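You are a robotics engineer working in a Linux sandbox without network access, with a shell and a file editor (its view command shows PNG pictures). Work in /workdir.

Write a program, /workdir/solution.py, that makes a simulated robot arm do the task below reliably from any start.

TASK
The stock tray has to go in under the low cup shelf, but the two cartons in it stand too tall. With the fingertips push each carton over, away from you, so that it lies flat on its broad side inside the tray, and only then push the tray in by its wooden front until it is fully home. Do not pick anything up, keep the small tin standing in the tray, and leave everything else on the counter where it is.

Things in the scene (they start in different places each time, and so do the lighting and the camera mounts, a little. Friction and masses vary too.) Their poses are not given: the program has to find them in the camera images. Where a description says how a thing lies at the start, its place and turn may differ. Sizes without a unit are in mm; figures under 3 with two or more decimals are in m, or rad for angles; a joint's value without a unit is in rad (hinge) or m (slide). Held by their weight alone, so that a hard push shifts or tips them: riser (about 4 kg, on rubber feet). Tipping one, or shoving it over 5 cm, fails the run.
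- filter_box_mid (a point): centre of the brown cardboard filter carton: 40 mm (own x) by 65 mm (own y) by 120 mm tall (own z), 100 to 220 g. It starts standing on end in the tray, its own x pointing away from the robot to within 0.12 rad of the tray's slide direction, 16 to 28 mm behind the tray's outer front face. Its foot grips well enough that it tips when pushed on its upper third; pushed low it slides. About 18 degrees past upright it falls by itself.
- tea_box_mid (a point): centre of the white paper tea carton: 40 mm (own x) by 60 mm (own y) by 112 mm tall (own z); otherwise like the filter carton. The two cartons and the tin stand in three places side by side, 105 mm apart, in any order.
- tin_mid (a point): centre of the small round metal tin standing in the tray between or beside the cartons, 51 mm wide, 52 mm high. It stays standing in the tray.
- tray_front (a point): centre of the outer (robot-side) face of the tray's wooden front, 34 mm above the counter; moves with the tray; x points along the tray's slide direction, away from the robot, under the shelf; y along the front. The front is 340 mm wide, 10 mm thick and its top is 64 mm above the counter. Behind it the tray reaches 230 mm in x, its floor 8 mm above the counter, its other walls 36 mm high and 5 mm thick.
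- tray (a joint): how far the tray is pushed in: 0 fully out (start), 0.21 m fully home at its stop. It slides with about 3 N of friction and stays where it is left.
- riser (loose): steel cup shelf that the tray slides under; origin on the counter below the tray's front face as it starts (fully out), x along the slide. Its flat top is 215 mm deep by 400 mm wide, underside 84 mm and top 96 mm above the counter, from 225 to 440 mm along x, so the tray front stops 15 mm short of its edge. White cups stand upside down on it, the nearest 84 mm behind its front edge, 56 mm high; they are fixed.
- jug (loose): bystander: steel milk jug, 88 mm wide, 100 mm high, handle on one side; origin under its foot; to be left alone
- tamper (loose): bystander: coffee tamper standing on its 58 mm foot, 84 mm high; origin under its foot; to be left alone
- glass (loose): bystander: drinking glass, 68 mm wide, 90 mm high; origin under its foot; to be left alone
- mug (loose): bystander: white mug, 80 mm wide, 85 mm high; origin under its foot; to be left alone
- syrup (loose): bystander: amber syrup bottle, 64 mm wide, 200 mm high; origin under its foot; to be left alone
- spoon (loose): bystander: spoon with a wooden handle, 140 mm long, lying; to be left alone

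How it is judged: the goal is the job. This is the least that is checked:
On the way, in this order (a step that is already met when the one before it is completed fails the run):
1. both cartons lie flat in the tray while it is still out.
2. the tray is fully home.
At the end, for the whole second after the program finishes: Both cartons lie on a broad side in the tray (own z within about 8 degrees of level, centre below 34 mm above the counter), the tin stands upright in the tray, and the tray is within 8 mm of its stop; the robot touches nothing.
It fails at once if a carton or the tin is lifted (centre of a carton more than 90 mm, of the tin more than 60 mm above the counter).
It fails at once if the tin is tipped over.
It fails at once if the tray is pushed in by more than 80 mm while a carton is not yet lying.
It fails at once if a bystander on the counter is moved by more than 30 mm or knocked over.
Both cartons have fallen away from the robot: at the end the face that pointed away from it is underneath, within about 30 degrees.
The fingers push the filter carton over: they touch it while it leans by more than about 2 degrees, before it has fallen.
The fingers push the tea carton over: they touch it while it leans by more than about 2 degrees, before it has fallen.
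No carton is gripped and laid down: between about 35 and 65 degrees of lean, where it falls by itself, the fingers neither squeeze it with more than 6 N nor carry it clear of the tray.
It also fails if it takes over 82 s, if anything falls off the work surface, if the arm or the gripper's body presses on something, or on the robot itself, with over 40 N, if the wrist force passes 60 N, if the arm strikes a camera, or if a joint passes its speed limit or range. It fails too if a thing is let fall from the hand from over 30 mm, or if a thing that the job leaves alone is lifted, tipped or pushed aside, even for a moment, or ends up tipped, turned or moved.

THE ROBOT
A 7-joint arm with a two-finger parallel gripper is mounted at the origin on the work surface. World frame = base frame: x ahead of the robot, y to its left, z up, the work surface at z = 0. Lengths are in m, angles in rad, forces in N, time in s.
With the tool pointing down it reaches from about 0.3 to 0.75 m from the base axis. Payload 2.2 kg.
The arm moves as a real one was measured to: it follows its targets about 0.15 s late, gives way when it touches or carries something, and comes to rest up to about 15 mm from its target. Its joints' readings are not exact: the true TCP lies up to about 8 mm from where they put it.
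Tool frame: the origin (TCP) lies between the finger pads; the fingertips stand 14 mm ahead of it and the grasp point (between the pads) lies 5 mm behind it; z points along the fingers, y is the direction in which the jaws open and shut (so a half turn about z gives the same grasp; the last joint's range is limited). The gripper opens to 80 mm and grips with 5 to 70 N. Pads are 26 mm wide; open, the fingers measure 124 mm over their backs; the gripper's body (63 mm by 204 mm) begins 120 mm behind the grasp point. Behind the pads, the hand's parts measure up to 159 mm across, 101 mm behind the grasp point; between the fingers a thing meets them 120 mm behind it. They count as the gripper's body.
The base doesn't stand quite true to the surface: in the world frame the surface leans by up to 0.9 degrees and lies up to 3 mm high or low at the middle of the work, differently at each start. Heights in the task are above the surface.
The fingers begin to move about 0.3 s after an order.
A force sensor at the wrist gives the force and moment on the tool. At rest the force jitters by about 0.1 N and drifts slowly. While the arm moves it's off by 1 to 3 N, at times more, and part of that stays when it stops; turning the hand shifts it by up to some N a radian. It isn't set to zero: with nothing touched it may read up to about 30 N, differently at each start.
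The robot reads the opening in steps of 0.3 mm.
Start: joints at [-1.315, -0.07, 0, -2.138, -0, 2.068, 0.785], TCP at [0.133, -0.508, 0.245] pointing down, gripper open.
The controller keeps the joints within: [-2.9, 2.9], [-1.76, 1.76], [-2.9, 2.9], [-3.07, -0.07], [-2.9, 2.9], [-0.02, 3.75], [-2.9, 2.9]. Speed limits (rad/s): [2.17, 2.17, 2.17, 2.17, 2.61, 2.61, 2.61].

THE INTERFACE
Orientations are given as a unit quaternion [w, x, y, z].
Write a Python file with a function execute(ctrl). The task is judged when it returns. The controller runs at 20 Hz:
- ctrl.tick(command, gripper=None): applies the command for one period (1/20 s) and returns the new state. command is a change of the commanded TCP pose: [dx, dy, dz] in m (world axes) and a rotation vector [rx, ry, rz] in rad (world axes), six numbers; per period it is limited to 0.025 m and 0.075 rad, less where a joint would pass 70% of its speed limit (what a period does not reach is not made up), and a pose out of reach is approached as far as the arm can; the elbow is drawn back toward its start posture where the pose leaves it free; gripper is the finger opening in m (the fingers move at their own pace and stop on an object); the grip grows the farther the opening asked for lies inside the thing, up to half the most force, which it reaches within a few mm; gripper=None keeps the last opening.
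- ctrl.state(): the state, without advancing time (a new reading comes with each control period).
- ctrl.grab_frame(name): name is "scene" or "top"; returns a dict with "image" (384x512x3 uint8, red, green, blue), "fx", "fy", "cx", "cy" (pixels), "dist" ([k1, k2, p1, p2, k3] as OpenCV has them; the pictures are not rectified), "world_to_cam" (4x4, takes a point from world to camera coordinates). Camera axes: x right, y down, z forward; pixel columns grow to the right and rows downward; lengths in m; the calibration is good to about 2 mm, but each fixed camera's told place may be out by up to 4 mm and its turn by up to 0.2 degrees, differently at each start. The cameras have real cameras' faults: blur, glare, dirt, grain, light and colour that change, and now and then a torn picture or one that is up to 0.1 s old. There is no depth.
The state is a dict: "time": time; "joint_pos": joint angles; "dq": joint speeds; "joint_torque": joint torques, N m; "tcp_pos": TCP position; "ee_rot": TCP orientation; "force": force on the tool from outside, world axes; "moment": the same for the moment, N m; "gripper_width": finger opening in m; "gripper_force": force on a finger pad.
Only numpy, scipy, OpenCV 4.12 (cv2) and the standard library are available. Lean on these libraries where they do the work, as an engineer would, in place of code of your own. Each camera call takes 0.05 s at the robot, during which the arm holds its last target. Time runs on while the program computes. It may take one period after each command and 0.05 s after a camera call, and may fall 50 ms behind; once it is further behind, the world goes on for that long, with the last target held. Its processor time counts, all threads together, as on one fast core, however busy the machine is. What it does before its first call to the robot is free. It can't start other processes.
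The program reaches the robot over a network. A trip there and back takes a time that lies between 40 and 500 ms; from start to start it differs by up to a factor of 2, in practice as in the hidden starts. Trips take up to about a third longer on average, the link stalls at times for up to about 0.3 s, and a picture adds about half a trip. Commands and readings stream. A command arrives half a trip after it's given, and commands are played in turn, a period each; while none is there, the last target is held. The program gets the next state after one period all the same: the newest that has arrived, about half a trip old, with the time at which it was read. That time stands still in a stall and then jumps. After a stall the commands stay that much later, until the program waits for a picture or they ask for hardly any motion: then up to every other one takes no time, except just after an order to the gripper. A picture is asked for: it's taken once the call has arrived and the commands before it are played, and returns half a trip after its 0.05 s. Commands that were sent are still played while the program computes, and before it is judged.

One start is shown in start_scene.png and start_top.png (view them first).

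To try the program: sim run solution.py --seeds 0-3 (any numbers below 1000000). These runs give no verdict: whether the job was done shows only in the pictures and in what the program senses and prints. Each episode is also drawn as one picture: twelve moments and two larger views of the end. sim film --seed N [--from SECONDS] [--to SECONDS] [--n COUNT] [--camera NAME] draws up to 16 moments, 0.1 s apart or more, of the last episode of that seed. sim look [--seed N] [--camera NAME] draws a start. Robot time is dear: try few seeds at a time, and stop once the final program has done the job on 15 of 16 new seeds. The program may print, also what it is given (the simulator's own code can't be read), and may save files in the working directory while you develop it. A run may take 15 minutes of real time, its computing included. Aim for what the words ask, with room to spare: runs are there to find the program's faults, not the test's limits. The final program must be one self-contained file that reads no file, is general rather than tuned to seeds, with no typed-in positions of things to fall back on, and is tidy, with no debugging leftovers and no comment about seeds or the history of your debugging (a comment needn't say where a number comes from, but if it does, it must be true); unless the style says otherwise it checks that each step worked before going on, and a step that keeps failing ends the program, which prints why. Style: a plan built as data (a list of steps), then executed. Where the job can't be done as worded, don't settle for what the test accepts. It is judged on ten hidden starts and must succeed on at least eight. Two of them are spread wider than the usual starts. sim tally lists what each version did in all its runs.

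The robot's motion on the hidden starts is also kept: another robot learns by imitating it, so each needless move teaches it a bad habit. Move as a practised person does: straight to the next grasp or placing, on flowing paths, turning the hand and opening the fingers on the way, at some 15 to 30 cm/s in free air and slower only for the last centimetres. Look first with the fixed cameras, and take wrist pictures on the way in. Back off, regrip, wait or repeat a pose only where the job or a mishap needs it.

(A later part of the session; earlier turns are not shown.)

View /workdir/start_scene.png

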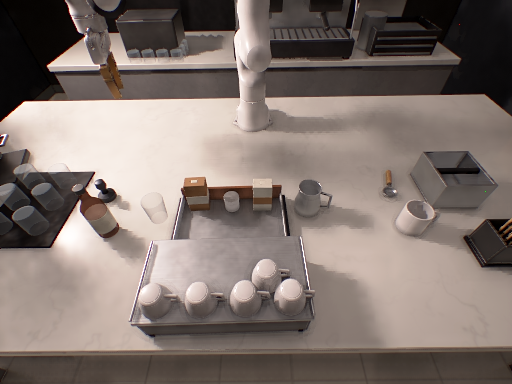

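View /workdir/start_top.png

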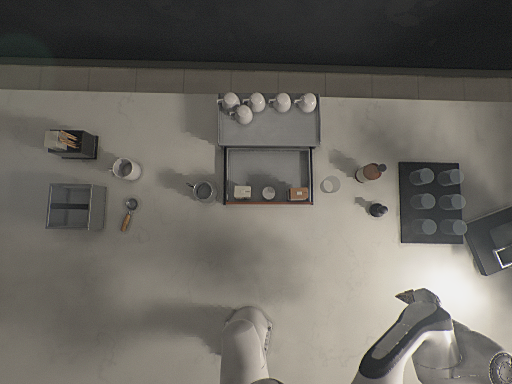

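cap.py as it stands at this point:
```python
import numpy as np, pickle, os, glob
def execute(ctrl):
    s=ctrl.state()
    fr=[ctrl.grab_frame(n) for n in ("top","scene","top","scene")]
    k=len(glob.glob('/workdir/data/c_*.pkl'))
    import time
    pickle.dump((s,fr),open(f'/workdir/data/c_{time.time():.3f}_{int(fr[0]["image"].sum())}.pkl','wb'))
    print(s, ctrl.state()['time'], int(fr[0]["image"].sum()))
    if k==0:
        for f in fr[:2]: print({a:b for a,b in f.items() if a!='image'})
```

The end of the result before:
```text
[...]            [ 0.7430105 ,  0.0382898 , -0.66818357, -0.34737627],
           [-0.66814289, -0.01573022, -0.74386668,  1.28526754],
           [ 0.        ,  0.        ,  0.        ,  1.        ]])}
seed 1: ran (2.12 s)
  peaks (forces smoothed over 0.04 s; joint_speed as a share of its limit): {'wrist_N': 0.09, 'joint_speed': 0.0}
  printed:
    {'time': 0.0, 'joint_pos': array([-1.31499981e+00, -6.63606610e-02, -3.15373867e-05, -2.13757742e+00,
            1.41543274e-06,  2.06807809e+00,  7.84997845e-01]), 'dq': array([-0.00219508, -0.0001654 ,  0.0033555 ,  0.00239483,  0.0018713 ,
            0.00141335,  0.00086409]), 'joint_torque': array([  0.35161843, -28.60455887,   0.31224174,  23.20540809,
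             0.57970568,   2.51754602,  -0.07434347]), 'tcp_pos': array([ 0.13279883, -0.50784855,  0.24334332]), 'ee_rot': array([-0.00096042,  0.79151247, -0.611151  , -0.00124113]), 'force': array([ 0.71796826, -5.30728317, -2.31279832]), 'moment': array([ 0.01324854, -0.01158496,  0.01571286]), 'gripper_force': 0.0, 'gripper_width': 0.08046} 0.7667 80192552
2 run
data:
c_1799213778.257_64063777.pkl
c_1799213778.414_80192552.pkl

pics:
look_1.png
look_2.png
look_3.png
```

```bash
cd /workdir; sed -i 's/print(s, ctrl/print(ctrl/' cap.py; sim run cap.py --seeds 2-17 | grep -v peaks | grep -v printed > cap.log; cat cap.log | paste - - ; ls data
```

```text
seed 2: ran (1.87 s)	    0.5417 61100467
seed 3: ran (1.89 s)	    0.5667 59693307
seed 4: ran (2.04 s)	    0.7 60796554
seed 5: ran (1.88 s)	    0.55 79841569
seed 6: ran (1.92 s)	    0.5833 64012271
seed 7: ran (1.97 s)	    0.6333 58088438
seed 8: ran (2.07 s)	    0.725 52648627
seed 9: ran (1.85 s)	    0.525 95293258
seed 10: ran (2.12 s)	    0.7583 68630504
seed 11: ran (2.17 s)	    0.8167 102917765
seed 12: ran (1.98 s)	    0.65 69571363
seed 13: ran (1.88 s)	    0.5583 55322567
seed 14: ran (1.94 s)	    0.6083 69315800
seed 15: ran (1.97 s)	    0.6333 63848139
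seed 16: ran (1.84 s)	    0.5167 67534342
seed 17: ran (1.87 s)	    0.55 67425549
16 run	
c_1799213778.257_64063777.pkl
c_1799213778.414_80192552.pkl
c_1799213787.647_61100467.pkl
c_1799213788.009_79841569.pkl
c_1799213788.028_59693307.pkl
c_1799213788.273_60796554.pkl
c_1799213791.964_64012271.pkl
c_1799213792.061_58088438.pkl
c_1799213792.157_95293258.pkl
c_1799213792.215_52648627.pkl
c_1799213796.047_102917765.pkl
c_1799213796.288_68630504.pkl
c_1799213796.513_55322567.pkl
c_1799213796.527_69571363.pkl
c_1799213800.309_63848139.pkl
c_1799213800.598_67534342.pkl
c_1799213800.653_69315800.pkl
c_1799213800.900_67425549.pkl
```

```bash
cd /workdir; cat > ren.py <<'E'
import re,glob,os
m={'64063777':0,'80192552':1}
L=open('cap.log').read().split('\n')
for a,b in zip(L[0::2],L[1::2]):
    r=re.match(r'seed (\d+)',a)
    if r: m[b.split()[1]]=int(r.group(1))
for f in glob.glob('data/c_*.pkl'):
    os.rename(f,f'data/s{m[f[:-4].split("_")[-1]]}.pkl')
E
python3 ren.py
cat > mont.py <<'E'
import pickle,cv2,numpy as np
for k,(y0,y1,x0,x1) in enumerate([(60,250,160,380),(125,315,130,380)]):
    T=[]
    for s in range(18):
        im=pickle.load(open(f'data/s{s}.pkl','rb'))[1][k]['image'][y0:y1,x0:x1,::-1]
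        im=cv2.resize(im,None,fx=1.5,fy=1.5,interpolation=cv2.INTER_CUBIC); cv2.putText(im,str(s),(5,20),0,.6,(0,255,255),2); T.append(im)
    T+= [T[0]*0]*2
    cv2.imwrite(f'm{k}.png',cv2.vconcat([cv2.hconcat(T[i:i+5]) for i in range(0,20,5)]))
E
python3 mont.py
```

View /workdir/m0.png

View /workdir/m1.png

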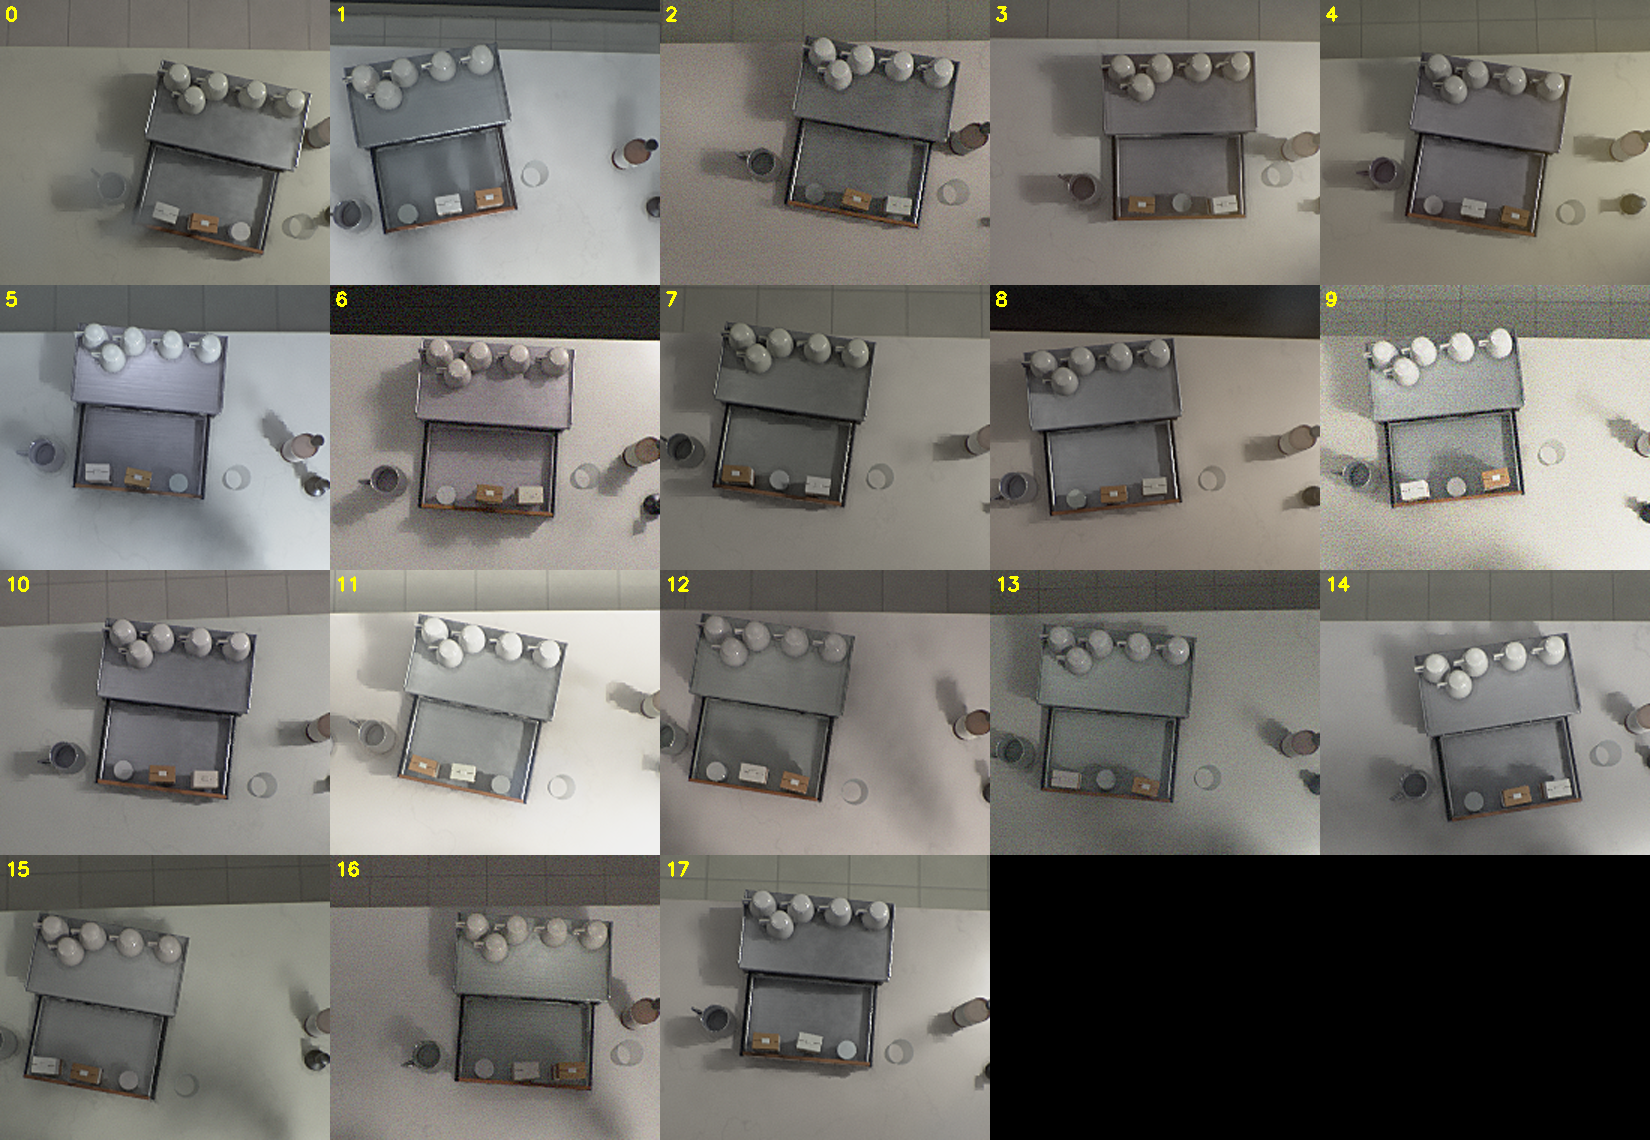

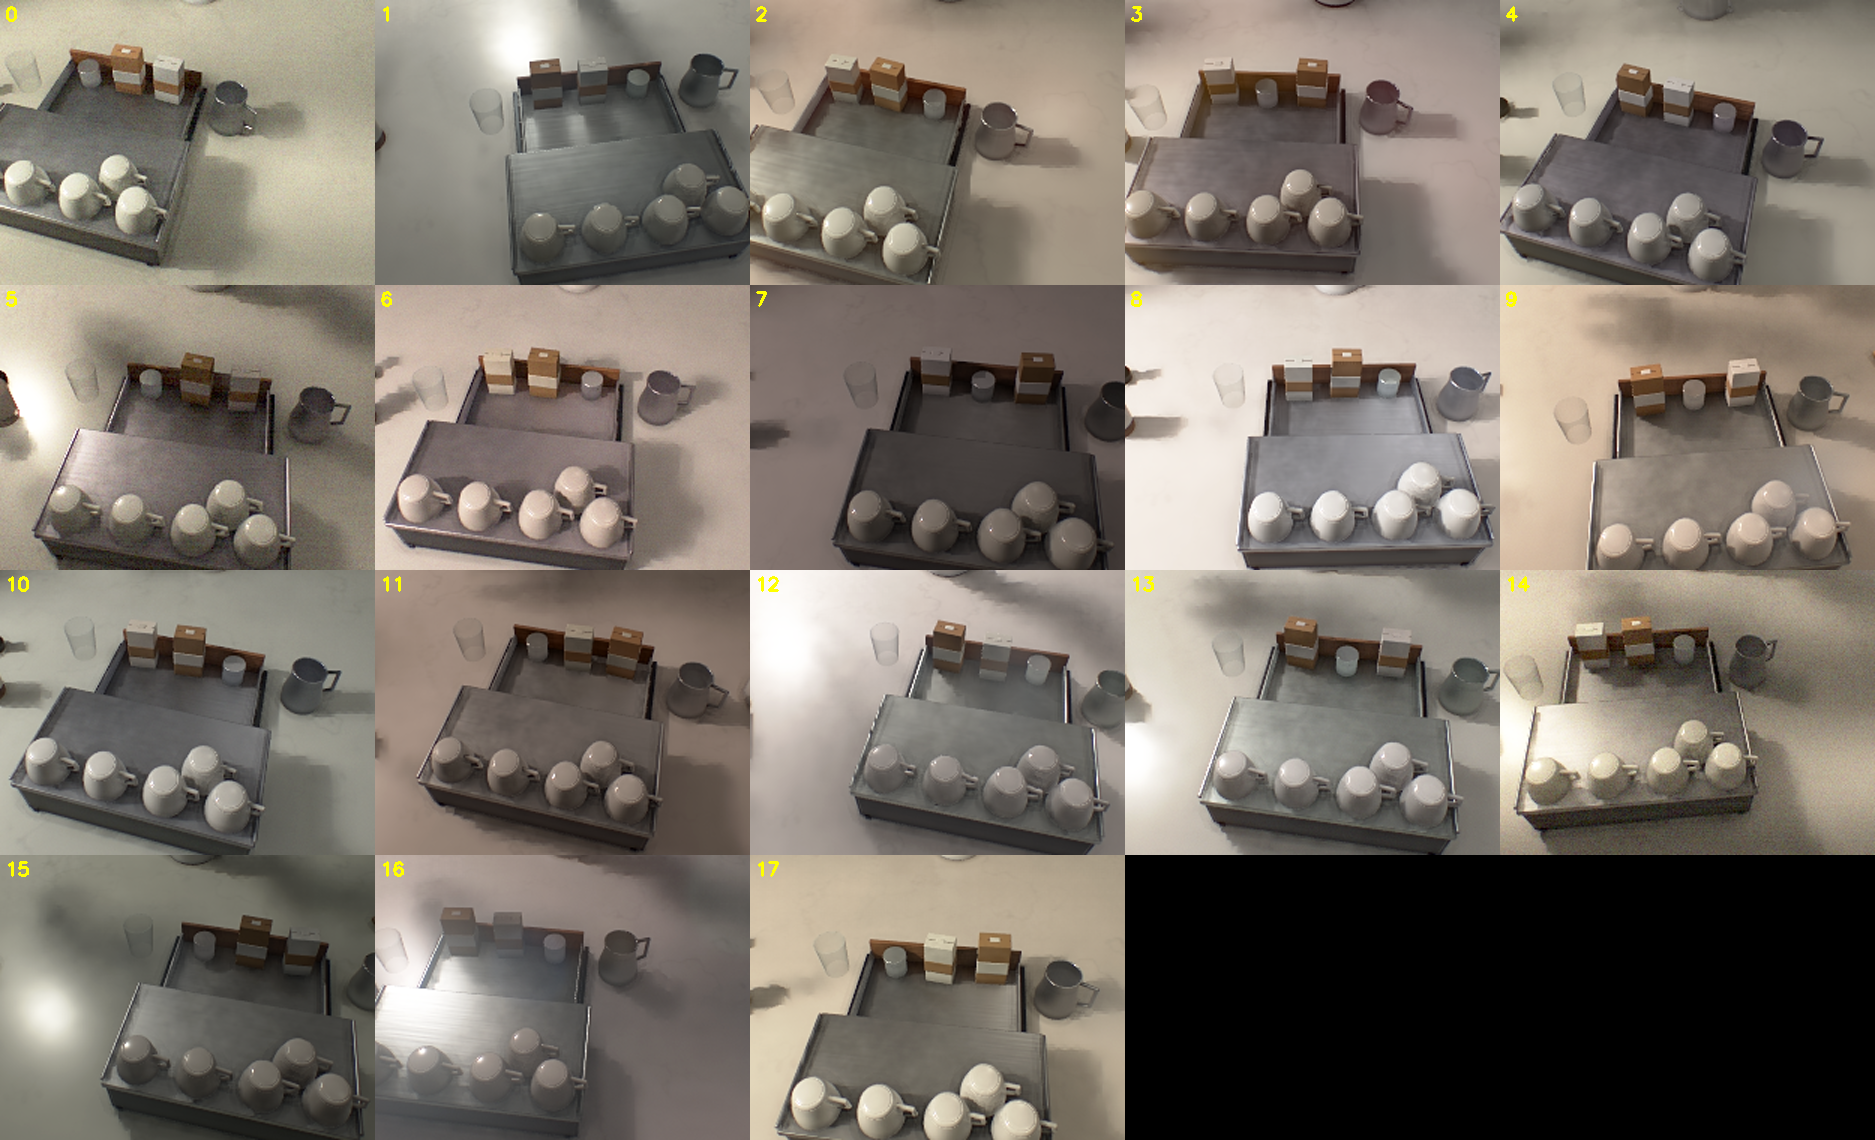

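```bash
cd /workdir; cat > p1.py <<'E'
import pickle,cv2,numpy as np,time
def proj(f,P):
    T=f['world_to_cam'];K=np.array([[f['fx'],0,f['cx']],[0,f['fy'],f['cy']],[0,0,1]])
    return cv2.projectPoints(P.reshape(-1,3).astype(float),cv2.Rodrigues(T[:3,:3])[0],T[:3,3],K,f['dist'])[0].reshape(P.shape[:-1]+(2,)).astype(np.float32)
def W(pose,P):
    c,s=np.cos(pose[2]),np.sin(pose[2]); return P@np.array([[c,s,0],[-s,c,0],[0,0,1]])+[pose[0],pose[1],0]
def rect(f,im,pose,xs,ys,z):
    X,Y=np.meshgrid(xs,ys,indexing='ij'); uv=proj(f,W(pose,np.stack([X,Y,X*0+z],-1)))
    return cv2.remap(im,uv,None,cv2.INTER_CUBIC,borderMode=cv2.BORDER_REPLICATE)
def coarse(f):
    im=np.log(f['image'].astype(np.float32)+10)
    r=.004; g=np.arange(-110,111)*r
    pl={z:rect(f,im,(.65,0,0),g,g,z) for z in (.064,.096,.02)}
    best=(-1,)
    for yaw in np.arange(-.6,.6,.02):
        M=cv2.getRotationMatrix2D((110,110),-np.degrees(yaw),1)
        S=0
        for z,ax,L,offs in [(.064,0,.34,[(0,0)]),(.096,0,.4,[(.225,0),(.44,0)]),(.096,1,.215,[(.3325,.2),(.3325,-.2)]),(.02,1,.22,[(.11,.18),(.11,-.18)])]:
            a=cv2.warpAffine(pl[z],M,(221,221),borderMode=cv2.BORDER_REPLICATE)
            d=cv2.Sobel(a,-1,ax,1-ax)/8; d=np.tanh(d/.06)
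            n=int(L/r)|1
            d=np.abs(cv2.blur(d,(1,n) if ax else (n,1))).mean(2)
            for ox,oy in offs: S=S+np.roll(d,(-round((ox-.22)/r),-round(oy/r)),(0,1))
        i,j=np.unravel_index(S.argmax(),S.shape)
        if S.max()>best[0]:
            p=W((.65,0,yaw),np.array([g[i]-.22,g[j],0])); best=(S.max(),p[0],p[1],yaw)
    return best
if __name__=='__main__':
    T=[];P=[]
    for s in range(18):
        fr=pickle.load(open(f'data/s{s}.pkl','rb'))[1]
        t=time.time();b=coarse(fr[0]);print(s,np.round(b,3),round(time.time()-t,2),[(-f['world_to_cam'][:3,:3].T@f['world_to_cam'][:3,3]).round(2) for f in fr[:2]]);P.append(b[1:])
        T.append(rect(fr[0],fr[0]['image'],b[1:],np.arange(.47,-.04,-.0016),np.arange(.24,-.24,-.0016),.064)[...,::-1])
    pickle.dump(P,open('coarse.pkl','wb'))
    cv2.imwrite('z.png',cv2.vconcat([cv2.hconcat(T[i:i+6]) for i in range(0,18,6)]))
E
python3 p1.py
```

View /workdir/z.png

```text
0 [ 5.101  0.406 -0.158 -0.22 ] 0.35 [array([ 0.42, -0.02,  1.22]), array([ 1.12, -0.  ,  0.72])]
1 [6.1   0.455 0.038 0.2  ] 0.34 [array([0.44, 0.01, 1.2 ]), array([1.11, 0.02, 0.72])]
2 [ 5.446  0.455 -0.111 -0.18 ] 0.33 [array([ 0.42, -0.03,  1.2 ]), array([1.09, 0.02, 0.72])]
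3 [ 6.009  0.437 -0.132  0.02 ] 0.35 [array([ 0.43, -0.03,  1.23]), array([1.1 , 0.02, 0.72])]
4 [ 5.5    0.453 -0.033 -0.18 ] 0.36 [array([ 0.45, -0.02,  1.23]), array([1.14, 0.02, 0.71])]
5 [ 5.689e+00  4.770e-01  1.000e-03 -1.000e-01] 0.34 [array([ 0.43, -0.03,  1.23]), array([1.13, 0.01, 0.72])]
6 [ 5.358  0.451 -0.06  -0.04 ] 0.34 [array([ 0.43, -0.01,  1.2 ]), array([1.13, 0.03, 0.72])]
7 [ 5.592  0.478  0.077 -0.12 ] 0.34 [array([ 0.4 , -0.03,  1.21]), array([ 1.09, -0.  ,  0.7 ])]
8 [5.601 0.439 0.047 0.12 ] 0.34 [array([0.43, 0.  , 1.24]), array([1.12, 0.04, 0.71])]
9 [5.245 0.474 0.019 0.12 ] 0.33 [array([ 0.45, -0.01,  1.22]), array([1.1 , 0.03, 0.72])]
10 [ 5.12   0.448 -0.032 -0.14 ] 0.32 [array([ 0.43, -0.03,  1.23]), array([1.14, 0.01, 0.69])]
11 [ 5.908  0.427  0.045 -0.2  ] 0.33 [array([ 0.43, -0.01,  1.23]), array([1.1 , 0.02, 0.73])]
12 [ 6.49   0.435  0.139 -0.14 ] 0.34 [array([0.42, 0.01, 1.21]), array([1.12, 0.04, 0.71])]
13 [ 5.863  0.428  0.075 -0.1  ] 0.33 [array([ 0.46, -0.01,  1.23]), array([1.1 , 0.03, 0.69])]
14 [ 5.623  0.414 -0.119  0.16 ] 0.33 [array([0.44, 0.01, 1.21]), array([1.09, 0.04, 0.74])]
15 [ 6.293  0.432  0.141 -0.18 ] 0.33 [array([ 0.45, -0.04,  1.23]), array([1.1 , 0.  , 0.69])]
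16 [ 5.294  0.435 -0.123 -0.08 ] 0.34 [array([ 0.41, -0.01,  1.2 ]), array([1.11, 0.04, 0.71])]
17 [ 5.113  0.489 -0.01  -0.04 ] 0.33 [array([ 0.42, -0.  ,  1.23]), array([1.1 , 0.01, 0.7 ])]
```

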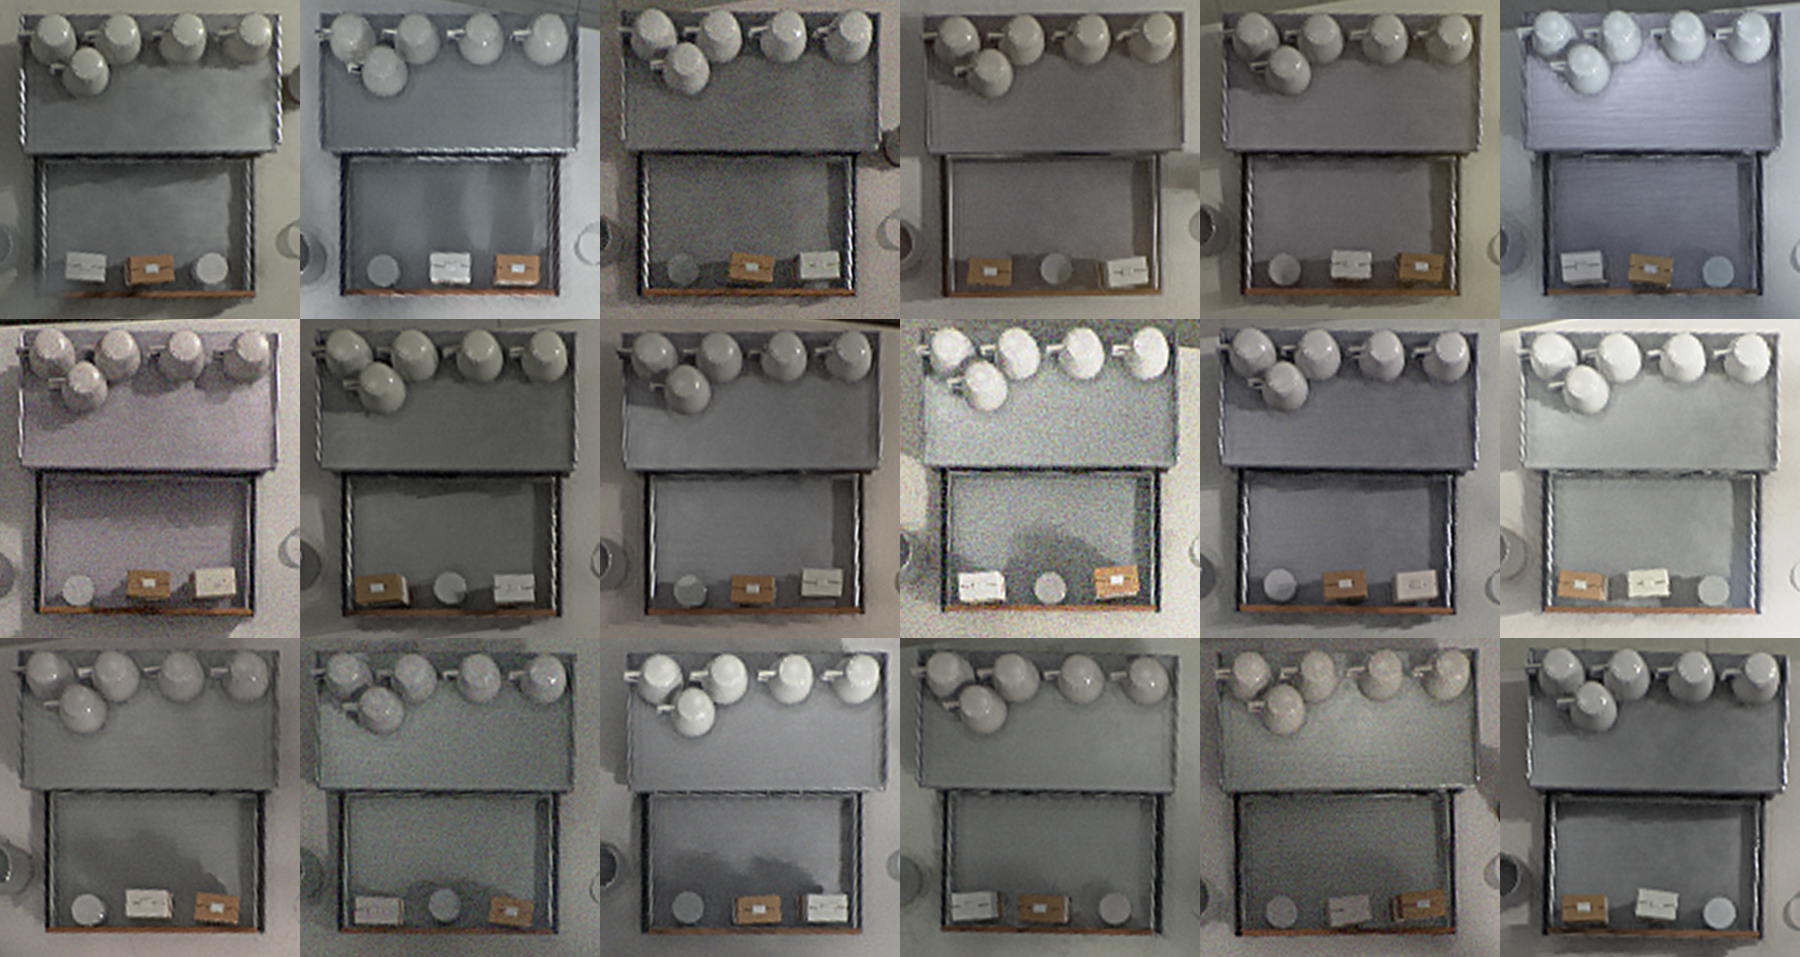

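```bash
cd /workdir; cat > p2.py <<'E'
from p1 import *
P=pickle.load(open('coarse.pkl','rb'))
def box(x0,x1,y0,y1,z0,z1):
    V=np.array([[x,y,z] for x in (x0,x1) for y in (y0,y1) for z in (z0,z1)])
    return [(V[i],V[j]) for i in range(8) for j in range(i) if bin(i^j).count('1')==1]
T=[]
for s in range(18):
    fr=pickle.load(open(f'data/s{s}.pkl','rb'))[1]
    for k in (0,1):
        d=np.abs(cv2.blur(fr[k]['image'].astype(float)-fr[k+2]['image'],(5,5))).mean(2)
        print(s,k,d.mean().round(1),d.max().round(1),end=' | ')
    print()
for s in (3,8,4):
    fr=pickle.load(open(f'data/s{s}.pkl','rb'))[1]; row=[]
    for f in fr[:2]:
        c=proj(f,W(P[s],np.array([[.22,0,.05]])))[0].astype(int); o=c-[95,70]
        im=cv2.resize(f['image'][o[1]:o[1]+140,o[0]:o[0]+190,::-1],None,fx=5,fy=5,interpolation=cv2.INTER_CUBIC)
        for a,b in box(0,.01,-.17,.17,.064,.064)+box(.225,.44,-.2,.2,.096,.096):
            uv=(proj(f,W(P[s],np.linspace(a,b,12)))-o+.5)*5-.5
            for p in uv: cv2.circle(im,tuple(p.round().astype(int).tolist()),1,(0,255,0),-1)
        row.append(im)
    T.append(cv2.hconcat(row))
cv2.imwrite('z.png',cv2.vconcat(T))
E
python3 p2.py
```

View /workdir/z.png

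```text
0 0 0.7 2.8 | 0 1 11.5 31.1 | 
1 0 5.1 9.2 | 1 1 3.5 11.8 | 
2 0 2.0 8.1 | 2 1 2.7 9.0 | 
3 0 0.4 3.7 | 3 1 3.1 10.2 | 
4 0 0.5 2.3 | 4 1 0.5 2.0 | 
5 0 5.0 8.8 | 5 1 2.5 10.4 | 
6 0 5.9 23.2 | 6 1 0.8 7.5 | 
7 0 7.1 13.4 | 7 1 0.7 2.3 | 
8 0 6.0 20.6 | 8 1 0.1 2.3 | 
9 0 2.5 11.8 | 9 1 0.4 3.4 | 
10 0 2.5 5.0 | 10 1 0.3 3.0 | 
11 0 26.1 61.3 | 11 1 0.1 1.2 | 
12 0 3.3 6.2 | 12 1 1.0 3.1 | 
13 0 5.0 11.3 | 13 1 0.3 2.7 | 
14 0 17.4 51.6 | 14 1 19.9 56.6 | 
15 0 0.3 3.1 | 15 1 1.8 7.0 | 
16 0 11.4 20.3 | 16 1 0.9 3.3 | 
17 0 2.8 7.1 | 17 1 3.0 7.9 |
```

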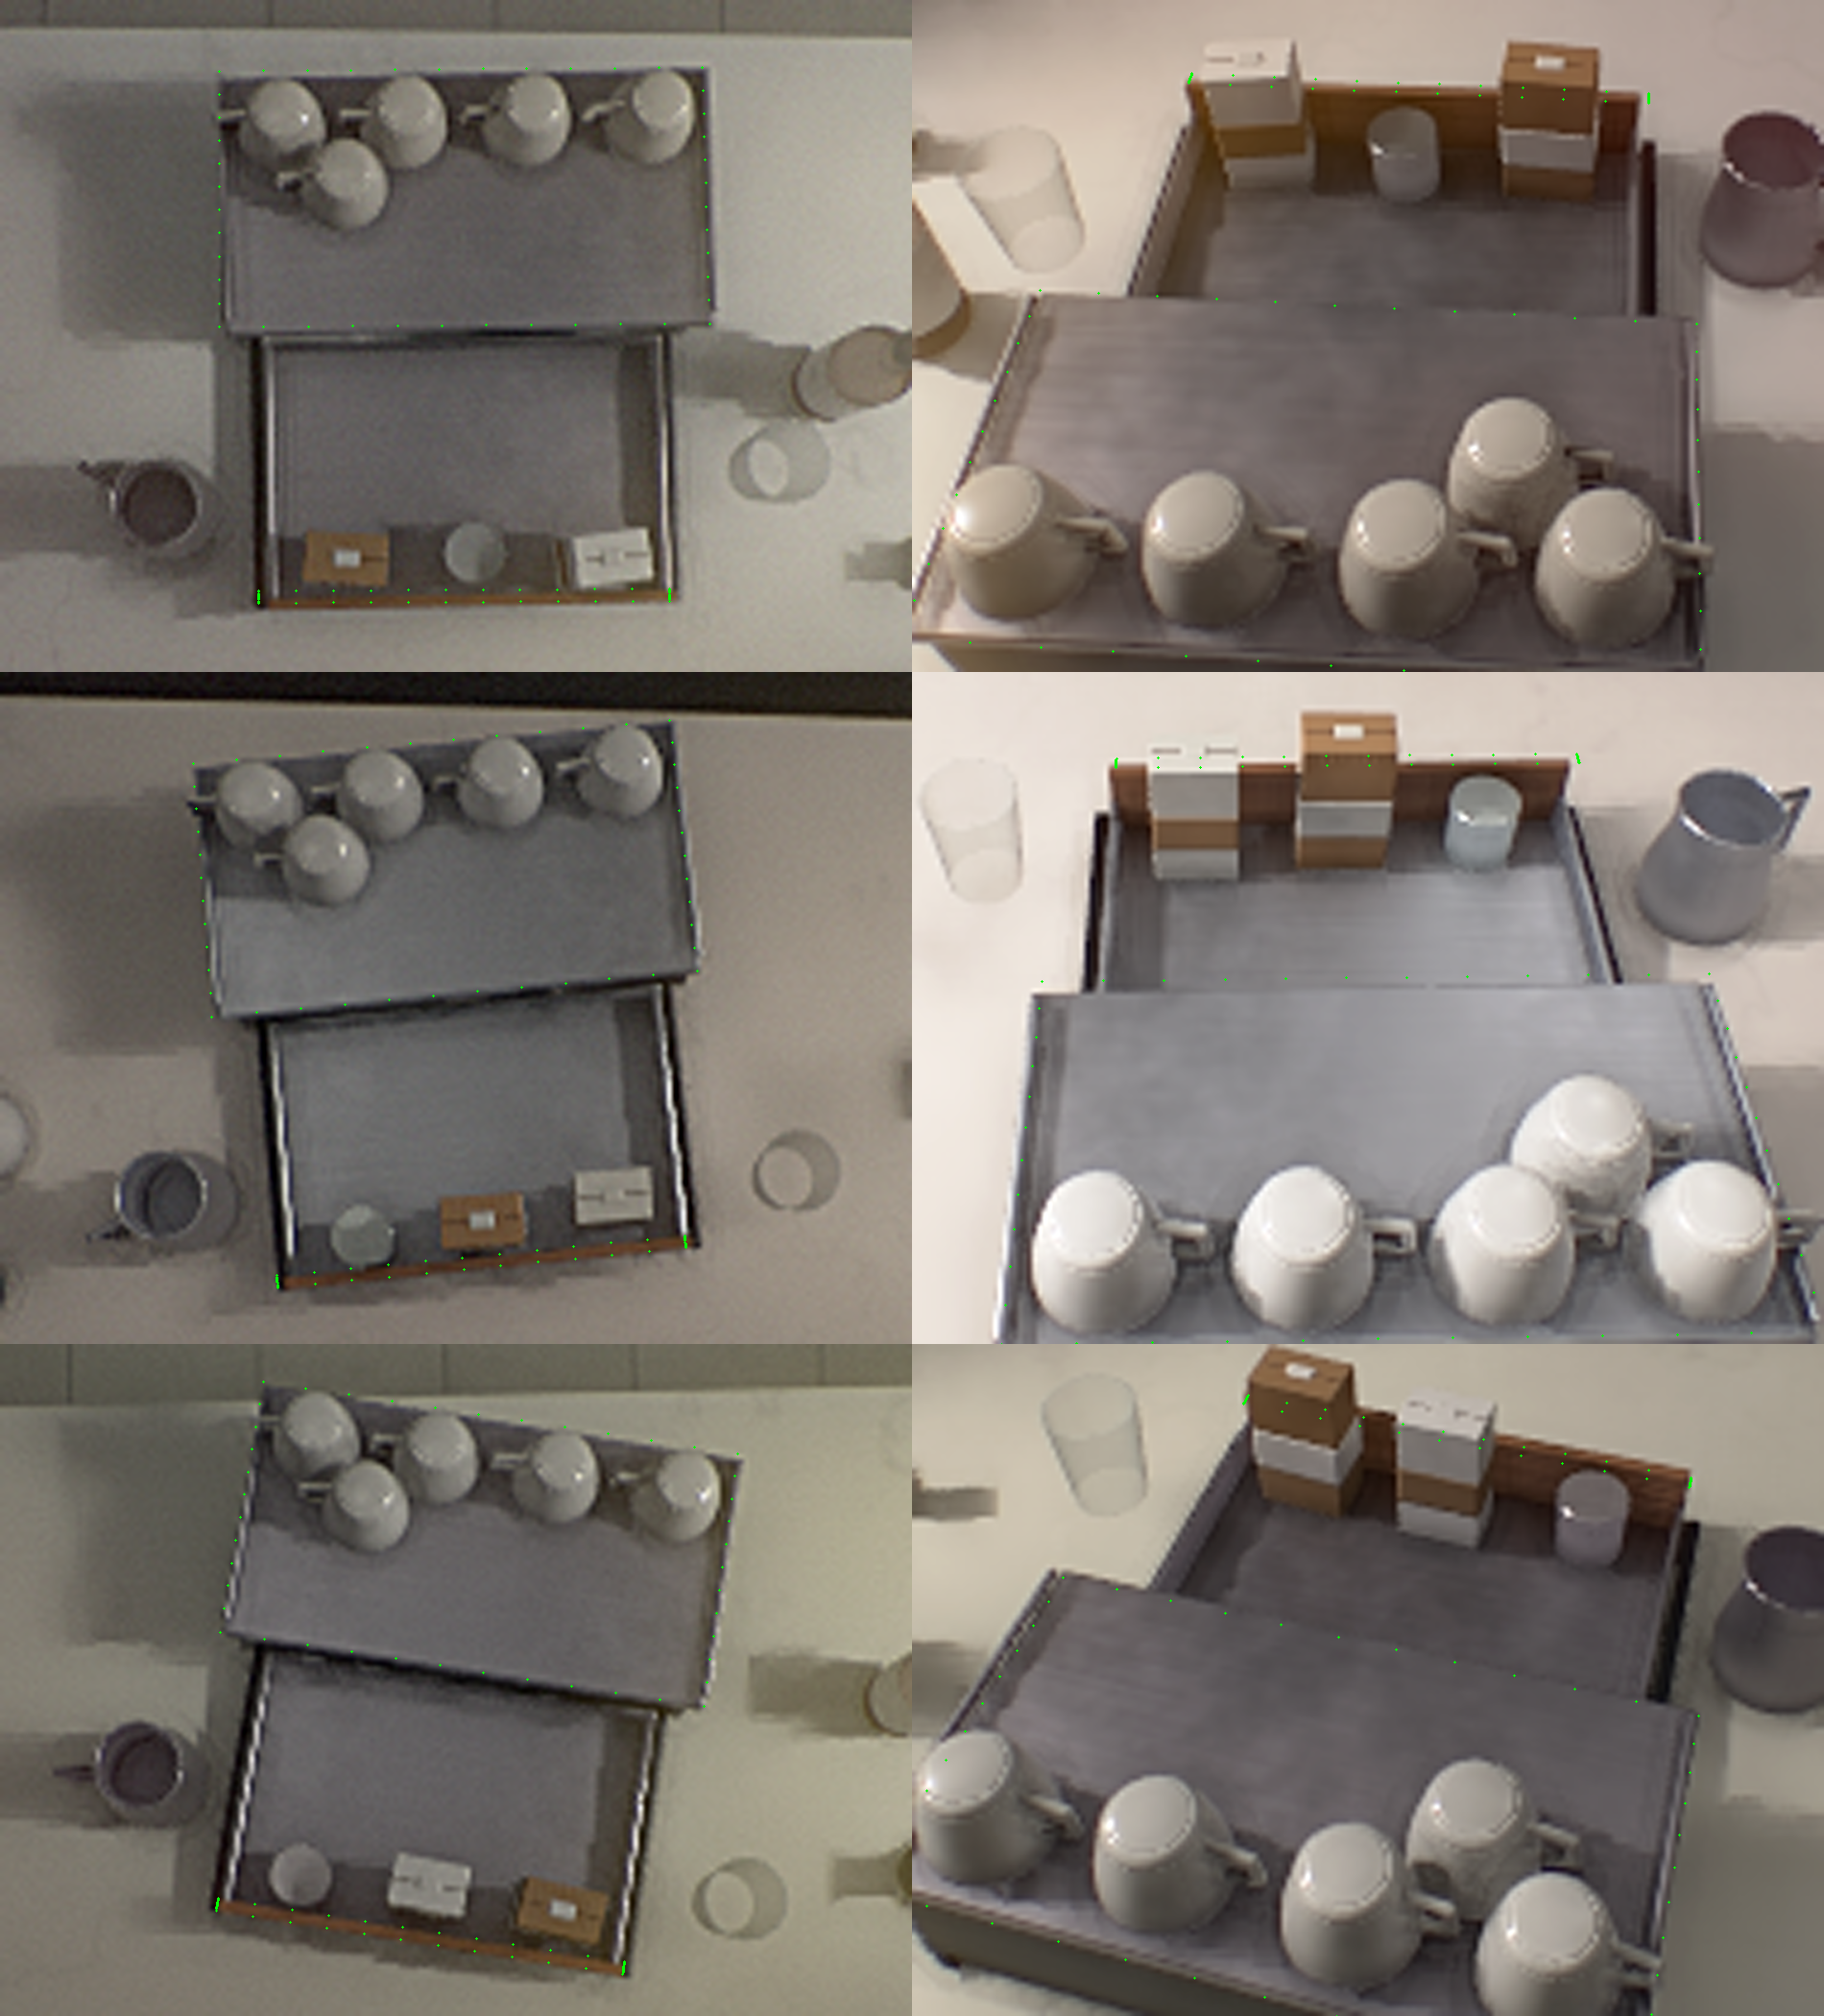

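```bash
cd /workdir; cat > vis.py <<'E'
import itertools
from dataclasses import dataclass

import cv2
import numpy as np

# Geometry in the tray frame: origin on the counter under the tray's outer front face when
# it is fully out, x along the slide, z up. A planar pose is (x, y, yaw).
FRONT_HALF_WIDTH, FRONT_THICKNESS, FRONT_TOP = 0.170, 0.010, 0.064
FLOOR = 0.008
TRAVEL = 0.210
RAIL_Y, RAIL_Z = 0.178, 0.020
SHELF_NEAR, SHELF_FAR, SHELF_HALF_WIDTH, SHELF_TOP = 0.225, 0.440, 0.200, 0.096
SLOTS_Y = (-0.105, 0.0, 0.105)
SLOT_X = 0.042
CARTON_DEPTH = 0.040
BAND = (0.30, 0.60)  # the cartons' printed band, as shares of their height
X, Y, Z = np.eye(3)


@dataclass(frozen=True)
class Carton:
    name: str
    width: float
    height: float
    brown: bool  # brown with a white band, or else white with a brown band


CARTONS = (Carton("filter carton", 0.065, 0.120, True),
           Carton("tea carton", 0.060, 0.112, False))


class StepFailed(Exception):
    """A step did not work; the message says why."""


# ---------------------------------------------------------------- seeing

def place(pose, points):
    """Points given in the frame of a planar pose, in its parent frame (broadcasts)."""
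    x, y, yaw = np.moveaxis(np.asarray(pose, float), -1, 0)
    px, py, pz = np.moveaxis(np.asarray(points, float), -1, 0)
    c, s = np.cos(yaw), np.sin(yaw)
    return np.stack(np.broadcast_arrays(x + c * px - s * py, y + s * px + c * py, pz), -1)


def edge(start, end, inward, brown=0):
    """Pairs of probe points just inside and just outside an edge, and its colour.

    brown is +1 if the inside is the browner side, -1 if the outside is, 0 if unknown.
    """
    points = np.linspace(start, end, 11)[1:-1]
    return np.stack([points + 0.004 * inward, points - 0.004 * inward]), brown


def outline(centre, u, half_u, v, half_v, brown=0):
    """The four edges of a rectangle spanned by the unit vectors u and v."""
    return [edge(centre + side * ha * a - hb * b, centre + side * ha * a + hb * b, -side * a, brown)
            for a, ha, b, hb in ((u, half_u, v, half_v), (v, half_v, u, half_u))
            for side in (-1, 1)]


def broad_face(carton, foot, up):
    """Edges of a carton's broad face and of the band across it."""
    half = carton.width / 2
    edges = outline(foot + up * carton.height / 2, up, carton.height / 2, Y, half)
    for share, inward in zip(BAND, (up, -up)):
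        mid = foot + up * share * carton.height
        edges += 2 * [edge(mid - half * Y, mid + half * Y, inward, -1 if carton.brown else 1)]
    return edges


def standing_edges(carton, camera):
    """A standing carton, origin under its centre."""
    edges = outline((FLOOR + carton.height) * Z, X, CARTON_DEPTH / 2, Y, carton.width / 2,
                    int(carton.brown))
    if camera == "scene":
        edges += broad_face(carton, CARTON_DEPTH / 2 * X + FLOOR * Z, Z)
    return edges


def lying_edges(carton):
    """A carton tipped over its far bottom edge, origin where it stood."""
    return broad_face(carton, CARTON_DEPTH / 2 * X + (FLOOR + CARTON_DEPTH) * Z, X)


def front_edges(camera):
    """The tray's wooden front, split so that each half counts as an edge."""
    top, end = FRONT_TOP * Z, FRONT_HALF_WIDTH * Y
    edges = []
    for side in (-1, 1):
        edges.append(edge(top, top + side * end, X, 1))
        inner = top + FRONT_THICKNESS * X
        if camera == "top":
            edges.append(edge(inner, inner + side * end, -X, 1))
        else:
            edges.append(edge(inner + side * end, inner + side * end - 0.028 * Z, -side * Y, 1))
    return edges


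def station_edges(camera):
    """The shelf with the tray fully out."""
    edges = front_edges(camera) + outline(
        (SHELF_NEAR + SHELF_FAR) / 2 * X + SHELF_TOP * Z,
        X, (SHELF_FAR - SHELF_NEAR) / 2, Y, SHELF_HALF_WIDTH)
    if camera == "top":
        for side in (-1, 1):
            start = side * RAIL_Y * Y + RAIL_Z * Z
            edges.append(edge(start, start + SHELF_NEAR * X, -side * Y))
    return edges


class Picture:
    """One camera frame as two channels, log brightness and log red over blue."""

    CONTRAST = np.float32([0.20, 0.15])  # the steps in them that make a clear edge

    def __init__(self, frame, camera):
        self.camera = camera
        self.matrix = np.array([[frame["fx"], 0, frame["cx"]],
                                [0, frame["fy"], frame["cy"]], [0, 0, 1]])
        self.dist = np.asarray(frame["dist"], float)
        to_cam = np.asarray(frame["world_to_cam"], float)
        self.rvec, self.tvec = cv2.Rodrigues(to_cam[:3, :3])[0], to_cam[:3, 3].copy()
        log = np.log(cv2.GaussianBlur(frame["image"].astype(np.float32), (0, 0), 0.6) + 10)
        self.channels = np.dstack([log.mean(2), log[..., 0] - log[..., 2]]) / self.CONTRAST

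    def sample(self, points):
        """The channels at world points."""
        pixels = cv2.projectPoints(points.reshape(-1, 3), self.rvec, self.tvec,
                                   self.matrix, self.dist)[0]
        pixels = pixels.astype(np.float32).reshape(len(points), -1, 2)
        values = cv2.remap(self.channels, pixels, None, cv2.INTER_LINEAR,
                           borderMode=cv2.BORDER_REPLICATE)
        return values.reshape(*points.shape[:-1], 2)

    def match(self, edges, poses, parent=(0, 0, 0)):
        """How well the edges show (1 at best) at each of the poses in the parent's frame."""
        probes, brown = map(np.array, zip(*edges))
        values = self.sample(place(parent, place(poses[:, None, None, None], probes)))
        light, colour = np.moveaxis(np.tanh(values[:, :, 0] - values[:, :, 1]).mean(2), -1, 0)
        colour = np.where(brown, brown * colour, np.abs(colour))
        return (np.abs(light) + colour).mean(1) / 2


def best_pose(score, guess, span):
    """The best-scoring pose within about span of the guess, and its score."""
    grid = np.array(list(itertools.product(np.linspace(-1, 1, 7), np.linspace(-1, 1, 7),
                                           (-2 / 3, 0, 2 / 3))))
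    poses = guess + grid * span
    scores = score(poses)
    near = np.array(list(itertools.product((-1, 0, 1), repeat=3))) * span * (1 / 3, 1 / 3, 2 / 3)
    for shrink in (0.5, 0.3, 0.15):
        poses = poses[scores.argmax()] + near * shrink
        scores = score(poses)
    return poses[scores.argmax()], scores.max()


def search_station(top):
    """Rough pose of the tray frame, from a search of the arm's reach in the top picture."""
    cell, half, centre = 0.005, 100, (0.65, 0.0)
    axis = np.arange(-half, half + 1) * cell
    plane = np.stack(np.meshgrid(axis, axis, [FRONT_TOP], indexing="ij"), -1)[:, :, 0]
    flat = top.sample(place((*centre, 0), plane))
    depth, shelf_mid = SHELF_FAR - SHELF_NEAR, (SHELF_NEAR + SHELF_FAR) / 2
    lines = [(True, 2 * FRONT_HALF_WIDTH, [(0, 0), (SHELF_NEAR, 0), (SHELF_FAR, 0)]),
             (False, depth, [(x, side * y) for side in (-1, 1) for x, y in
                             ((SHELF_NEAR / 2, RAIL_Y), (shelf_mid, SHELF_HALF_WIDTH))])]
    found = []
    for yaw in np.arange(-0.7, 0.71, 0.025):
        turn = cv2.getRotationMatrix2D((half, half), -np.degrees(yaw), 1)
        turned = cv2.warpAffine(flat, turn, flat.shape[:2], borderMode=cv2.BORDER_REPLICATE)
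        votes = 0
        for across, length, mids in lines:
            steps = np.tanh(cv2.Sobel(turned, -1, int(not across), int(across), scale=0.25))
            n = int(length / cell) | 1
            strength = np.abs(cv2.blur(steps, (n, 1) if across else (1, n)))
            strength = strength[..., 0] + strength[..., 1]
            for x, y in mids:
                shift = (round((SHELF_NEAR - x) / cell), round(-y / cell))
                votes = votes + np.roll(strength, shift, (0, 1))
        i, j = np.unravel_index(votes.argmax(), votes.shape)
        origin = place((*centre, yaw), (axis[i] - SHELF_NEAR, axis[j], 0))
        found.append((votes[i, j], *origin[:2], yaw))
    return np.array(max(found)[1:])
E
cat > t1.py <<'E'
from vis import *
import pickle,time
cv2.setNumThreads(1)
np.set_printoptions(precision=3,suppress=True,linewidth=200)
C=pickle.load(open('coarse.pkl','rb'));T=[]
for s in range(18):
    fr=pickle.load(open(f'data/s{s}.pkl','rb'))[1]
    t=time.process_time()
    pics=[Picture(fr[0],'top'),Picture(fr[1],'scene')]
    g=search_station(pics[0]);t1=time.process_time()
    R=[best_pose(lambda p:pic.match(station_edges(pic.camera),p),g,(.015,.015,.03)) for pic in pics]
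    t2=time.process_time()
    F={(c,y):best_pose(lambda p:sum(pic.match(standing_edges(c,pic.camera),p,r[0]) for pic,r in zip(pics,R))/2,(SLOT_X,y,0),(.012,.012,.12)) for c in CARTONS for y in SLOTS_Y}
    t3=time.process_time()
    A=sorted([(sum(F[c,y][1] for c,y in zip(CARTONS,p)),p) for p in itertools.permutations(SLOTS_Y,2)])[::-1]
    print(s,g-C[s],R[0][0],(R[1][0]-R[0][0]),np.array([R[0][1],R[1][1]]),np.array([t1-t,t2-t1,t3-t2]))
    print('    ',np.array([v[1] for v in F.values()]),round(A[0][0]-A[1][0],2),[F[c,y][0] for c,y in zip(CARTONS,A[0][1])])
    row=[]
    for c,y in zip(CARTONS,A[0][1]):
        H,Yy=np.meshgrid(np.linspace(1.2,-.2,140),np.linspace(-.05,.05,50),indexing='ij')
        P=place(R[1][0],place(F[c,y][0],np.stack([H*0+.02,Yy,FLOOR+H*c.height],-1)))
        T.append(pics[1].sample(P)[...,1])
for k in (0,1):
    m=np.mean(T[k::2],0)[:,15:35].mean(1); d=np.gradient(m)[25:115]; h=np.linspace(1.2,-.2,140)[25:115]; print(h[d.argmax()],h[d.argmin()])
E
python3 t1.py
```

```text
0 [ 0.01   0.007 -0.005] [ 0.401 -0.162 -0.202] [ 0.003  0.01  -0.023] [0.622 0.62 ] [0.202 0.015 0.071]
     [0.339 0.672 0.348 0.344 0.455 0.489] 0.14 [array([0.039, 0.007, 0.036]), array([ 0.044,  0.107, -0.04 ])]
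1 [-0.001 -0.001  0.   ] [0.451 0.039 0.203] [ 0.013 -0.006  0.01 ] [0.702 0.525] [0.055 0.016 0.069]
     [0.766 0.368 0.264 0.597 0.531 0.323] 0.21 [array([ 0.039, -0.104, -0.012]), array([ 0.041, -0.002, -0.052])]
2 [0.008 0.002 0.005] [ 0.452 -0.111 -0.179] [-0.     0.006 -0.009] [0.687 0.611] [0.055 0.015 0.07 ]
     [0.342 0.757 0.241 0.657 0.52  0.358] 0.3 [array([ 0.04 ,  0.001, -0.12 ]), array([ 0.046, -0.104,  0.028])]
3 [-0.002 -0.003 -0.02 ] [ 0.436 -0.135  0.03 ] [ 0.    -0.002 -0.003] [0.643 0.691] [0.054 0.016 0.071]
     [0.275 0.154 0.764 0.661 0.315 0.61 ] 0.35 [array([ 0.039,  0.102, -0.052]), array([ 0.037, -0.108,  0.132])]
4 [ 0.008 -0.004  0.005] [ 0.45  -0.037 -0.182] [-0.002  0.001 -0.023] [0.705 0.648] [0.054 0.015 0.072]
     [0.721 0.293 0.277 0.483 0.639 0.35 ] 0.29 [array([ 0.042, -0.102, -0.08 ]), array([ 0.045,  0.001, -0.028])]
5 [ 0.011 -0.001 -0.025] [ 0.476 -0.006 -0.086] [ 0.003  0.001 -0.012] [0.669 0.69 ] [0.055 0.014 0.07 ]
     [0.224 0.738 0.432 0.334 0.531 0.601] 0.27 [array([ 0.035,  0.005, -0.108]), array([0.04 , 0.111, 0.08 ])]
6 [ 0.011  0.009 -0.01 ] [ 0.452 -0.059 -0.04 ] [-0.     0.003 -0.027] [0.669 0.624] [0.053 0.014 0.07 ]
     [0.402 0.752 0.239 0.642 0.509 0.353] 0.29 [array([ 0.042,  0.003, -0.016]), array([ 0.047, -0.098,  0.132])]
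7 [ 0.    -0.    -0.005] [ 0.476  0.077 -0.115] [-0.004  0.005  0.   ] [0.65  0.697] [0.052 0.014 0.068]
     [0.295 0.24  0.844 0.614 0.331 0.635] 0.28 [array([0.037, 0.104, 0.092]), array([ 0.038, -0.104,  0.04 ])]
8 [ 0.011 -0.002 -0.02 ] [0.437 0.048 0.12 ] [ 0.009 -0.007  0.013] [0.676 0.686] [0.05  0.013 0.068]
     [0.319 0.763 0.237 0.589 0.52  0.309] 0.28 [array([ 0.037, -0.002, -0.028]), array([ 0.047, -0.108, -0.012])]
9 [0.012 0.001 0.005] [0.48  0.025 0.115] [-0.005 -0.006  0.004] [0.702 0.713] [0.058 0.015 0.067]
     [0.797 0.242 0.358 0.574 0.413 0.623] 0.21 [array([ 0.042, -0.104,  0.068]), array([0.035, 0.101, 0.052])]
10 [ 0.011  0.005 -0.01 ] [ 0.45  -0.028 -0.149] [ 0.005  0.005 -0.008] [0.663 0.666] [0.05  0.013 0.066]
     [0.444 0.779 0.302 0.651 0.51  0.337] 0.31 [array([0.039, 0.003, 0.052]), array([ 0.04 , -0.108,  0.104])]
11 [ 0.008 -0.001 -0.025] [ 0.426  0.043 -0.202] [ 0.006 -0.002 -0.01 ] [0.672 0.676] [0.049 0.013 0.067]
     [0.22  0.38  0.755 0.325 0.602 0.545] 0.28 [array([ 0.044,  0.104, -0.068]), array([0.047, 0.001, 0.068])]
12 [-0.    -0.006  0.015] [ 0.432  0.135 -0.129] [ 0.008 -0.004 -0.009] [0.697 0.633] [0.053 0.014 0.069]
     [0.794 0.369 0.266 0.554 0.514 0.341] 0.17 [array([ 0.038, -0.103, -0.08 ]), array([0.047, 0.003, 0.004])]
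13 [-0.002  0.003  0.   ] [ 0.427  0.088 -0.12 ] [-0.006 -0.011  0.01 ] [0.612 0.712] [0.055 0.014 0.07 ]
     [0.694 0.227 0.339 0.505 0.322 0.606] 0.28 [array([ 0.037, -0.108, -0.104]), array([0.033, 0.102, 0.012])]
14 [-0.001 -0.004  0.015] [ 0.412 -0.124  0.158] [-0.002 -0.003 -0.003] [0.671 0.734] [0.051 0.014 0.072]
     [0.379 0.798 0.269 0.638 0.603 0.334] 0.3 [array([ 0.041, -0.003,  0.052]), array([ 0.043, -0.108,  0.024])]
15 [ 0.002 -0.001 -0.02 ] [ 0.431  0.144 -0.19 ] [ 0.001  0.004 -0.01 ] [0.682 0.685] [0.056 0.015 0.073]
     [0.24  0.786 0.346 0.307 0.558 0.568] 0.26 [array([ 0.041,  0.003, -0.028]), array([0.041, 0.104, 0.096])]
16 [0.    0.009 0.005] [ 0.433 -0.128 -0.065] [ 0.008  0.014 -0.02 ] [0.625 0.455] [0.055 0.014 0.07 ]
     [0.561 0.304 0.18  0.433 0.455 0.31 ] 0.14 [array([ 0.041, -0.103,  0.092]), array([0.033, 0.009, 0.084])]
17 [ 0.005 -0.003 -0.01 ] [ 0.484 -0.016 -0.053] [ 0.006 -0.001  0.003] [0.668 0.677] [0.057 0.016 0.072]
     [0.287 0.358 0.803 0.359 0.66  0.605] 0.3 [array([ 0.037,  0.106, -0.012]), array([ 0.045, -0.003, -0.108])]
0.283453237410072 0.6158273381294964
0.5956834532374101 0.3237410071942446
```

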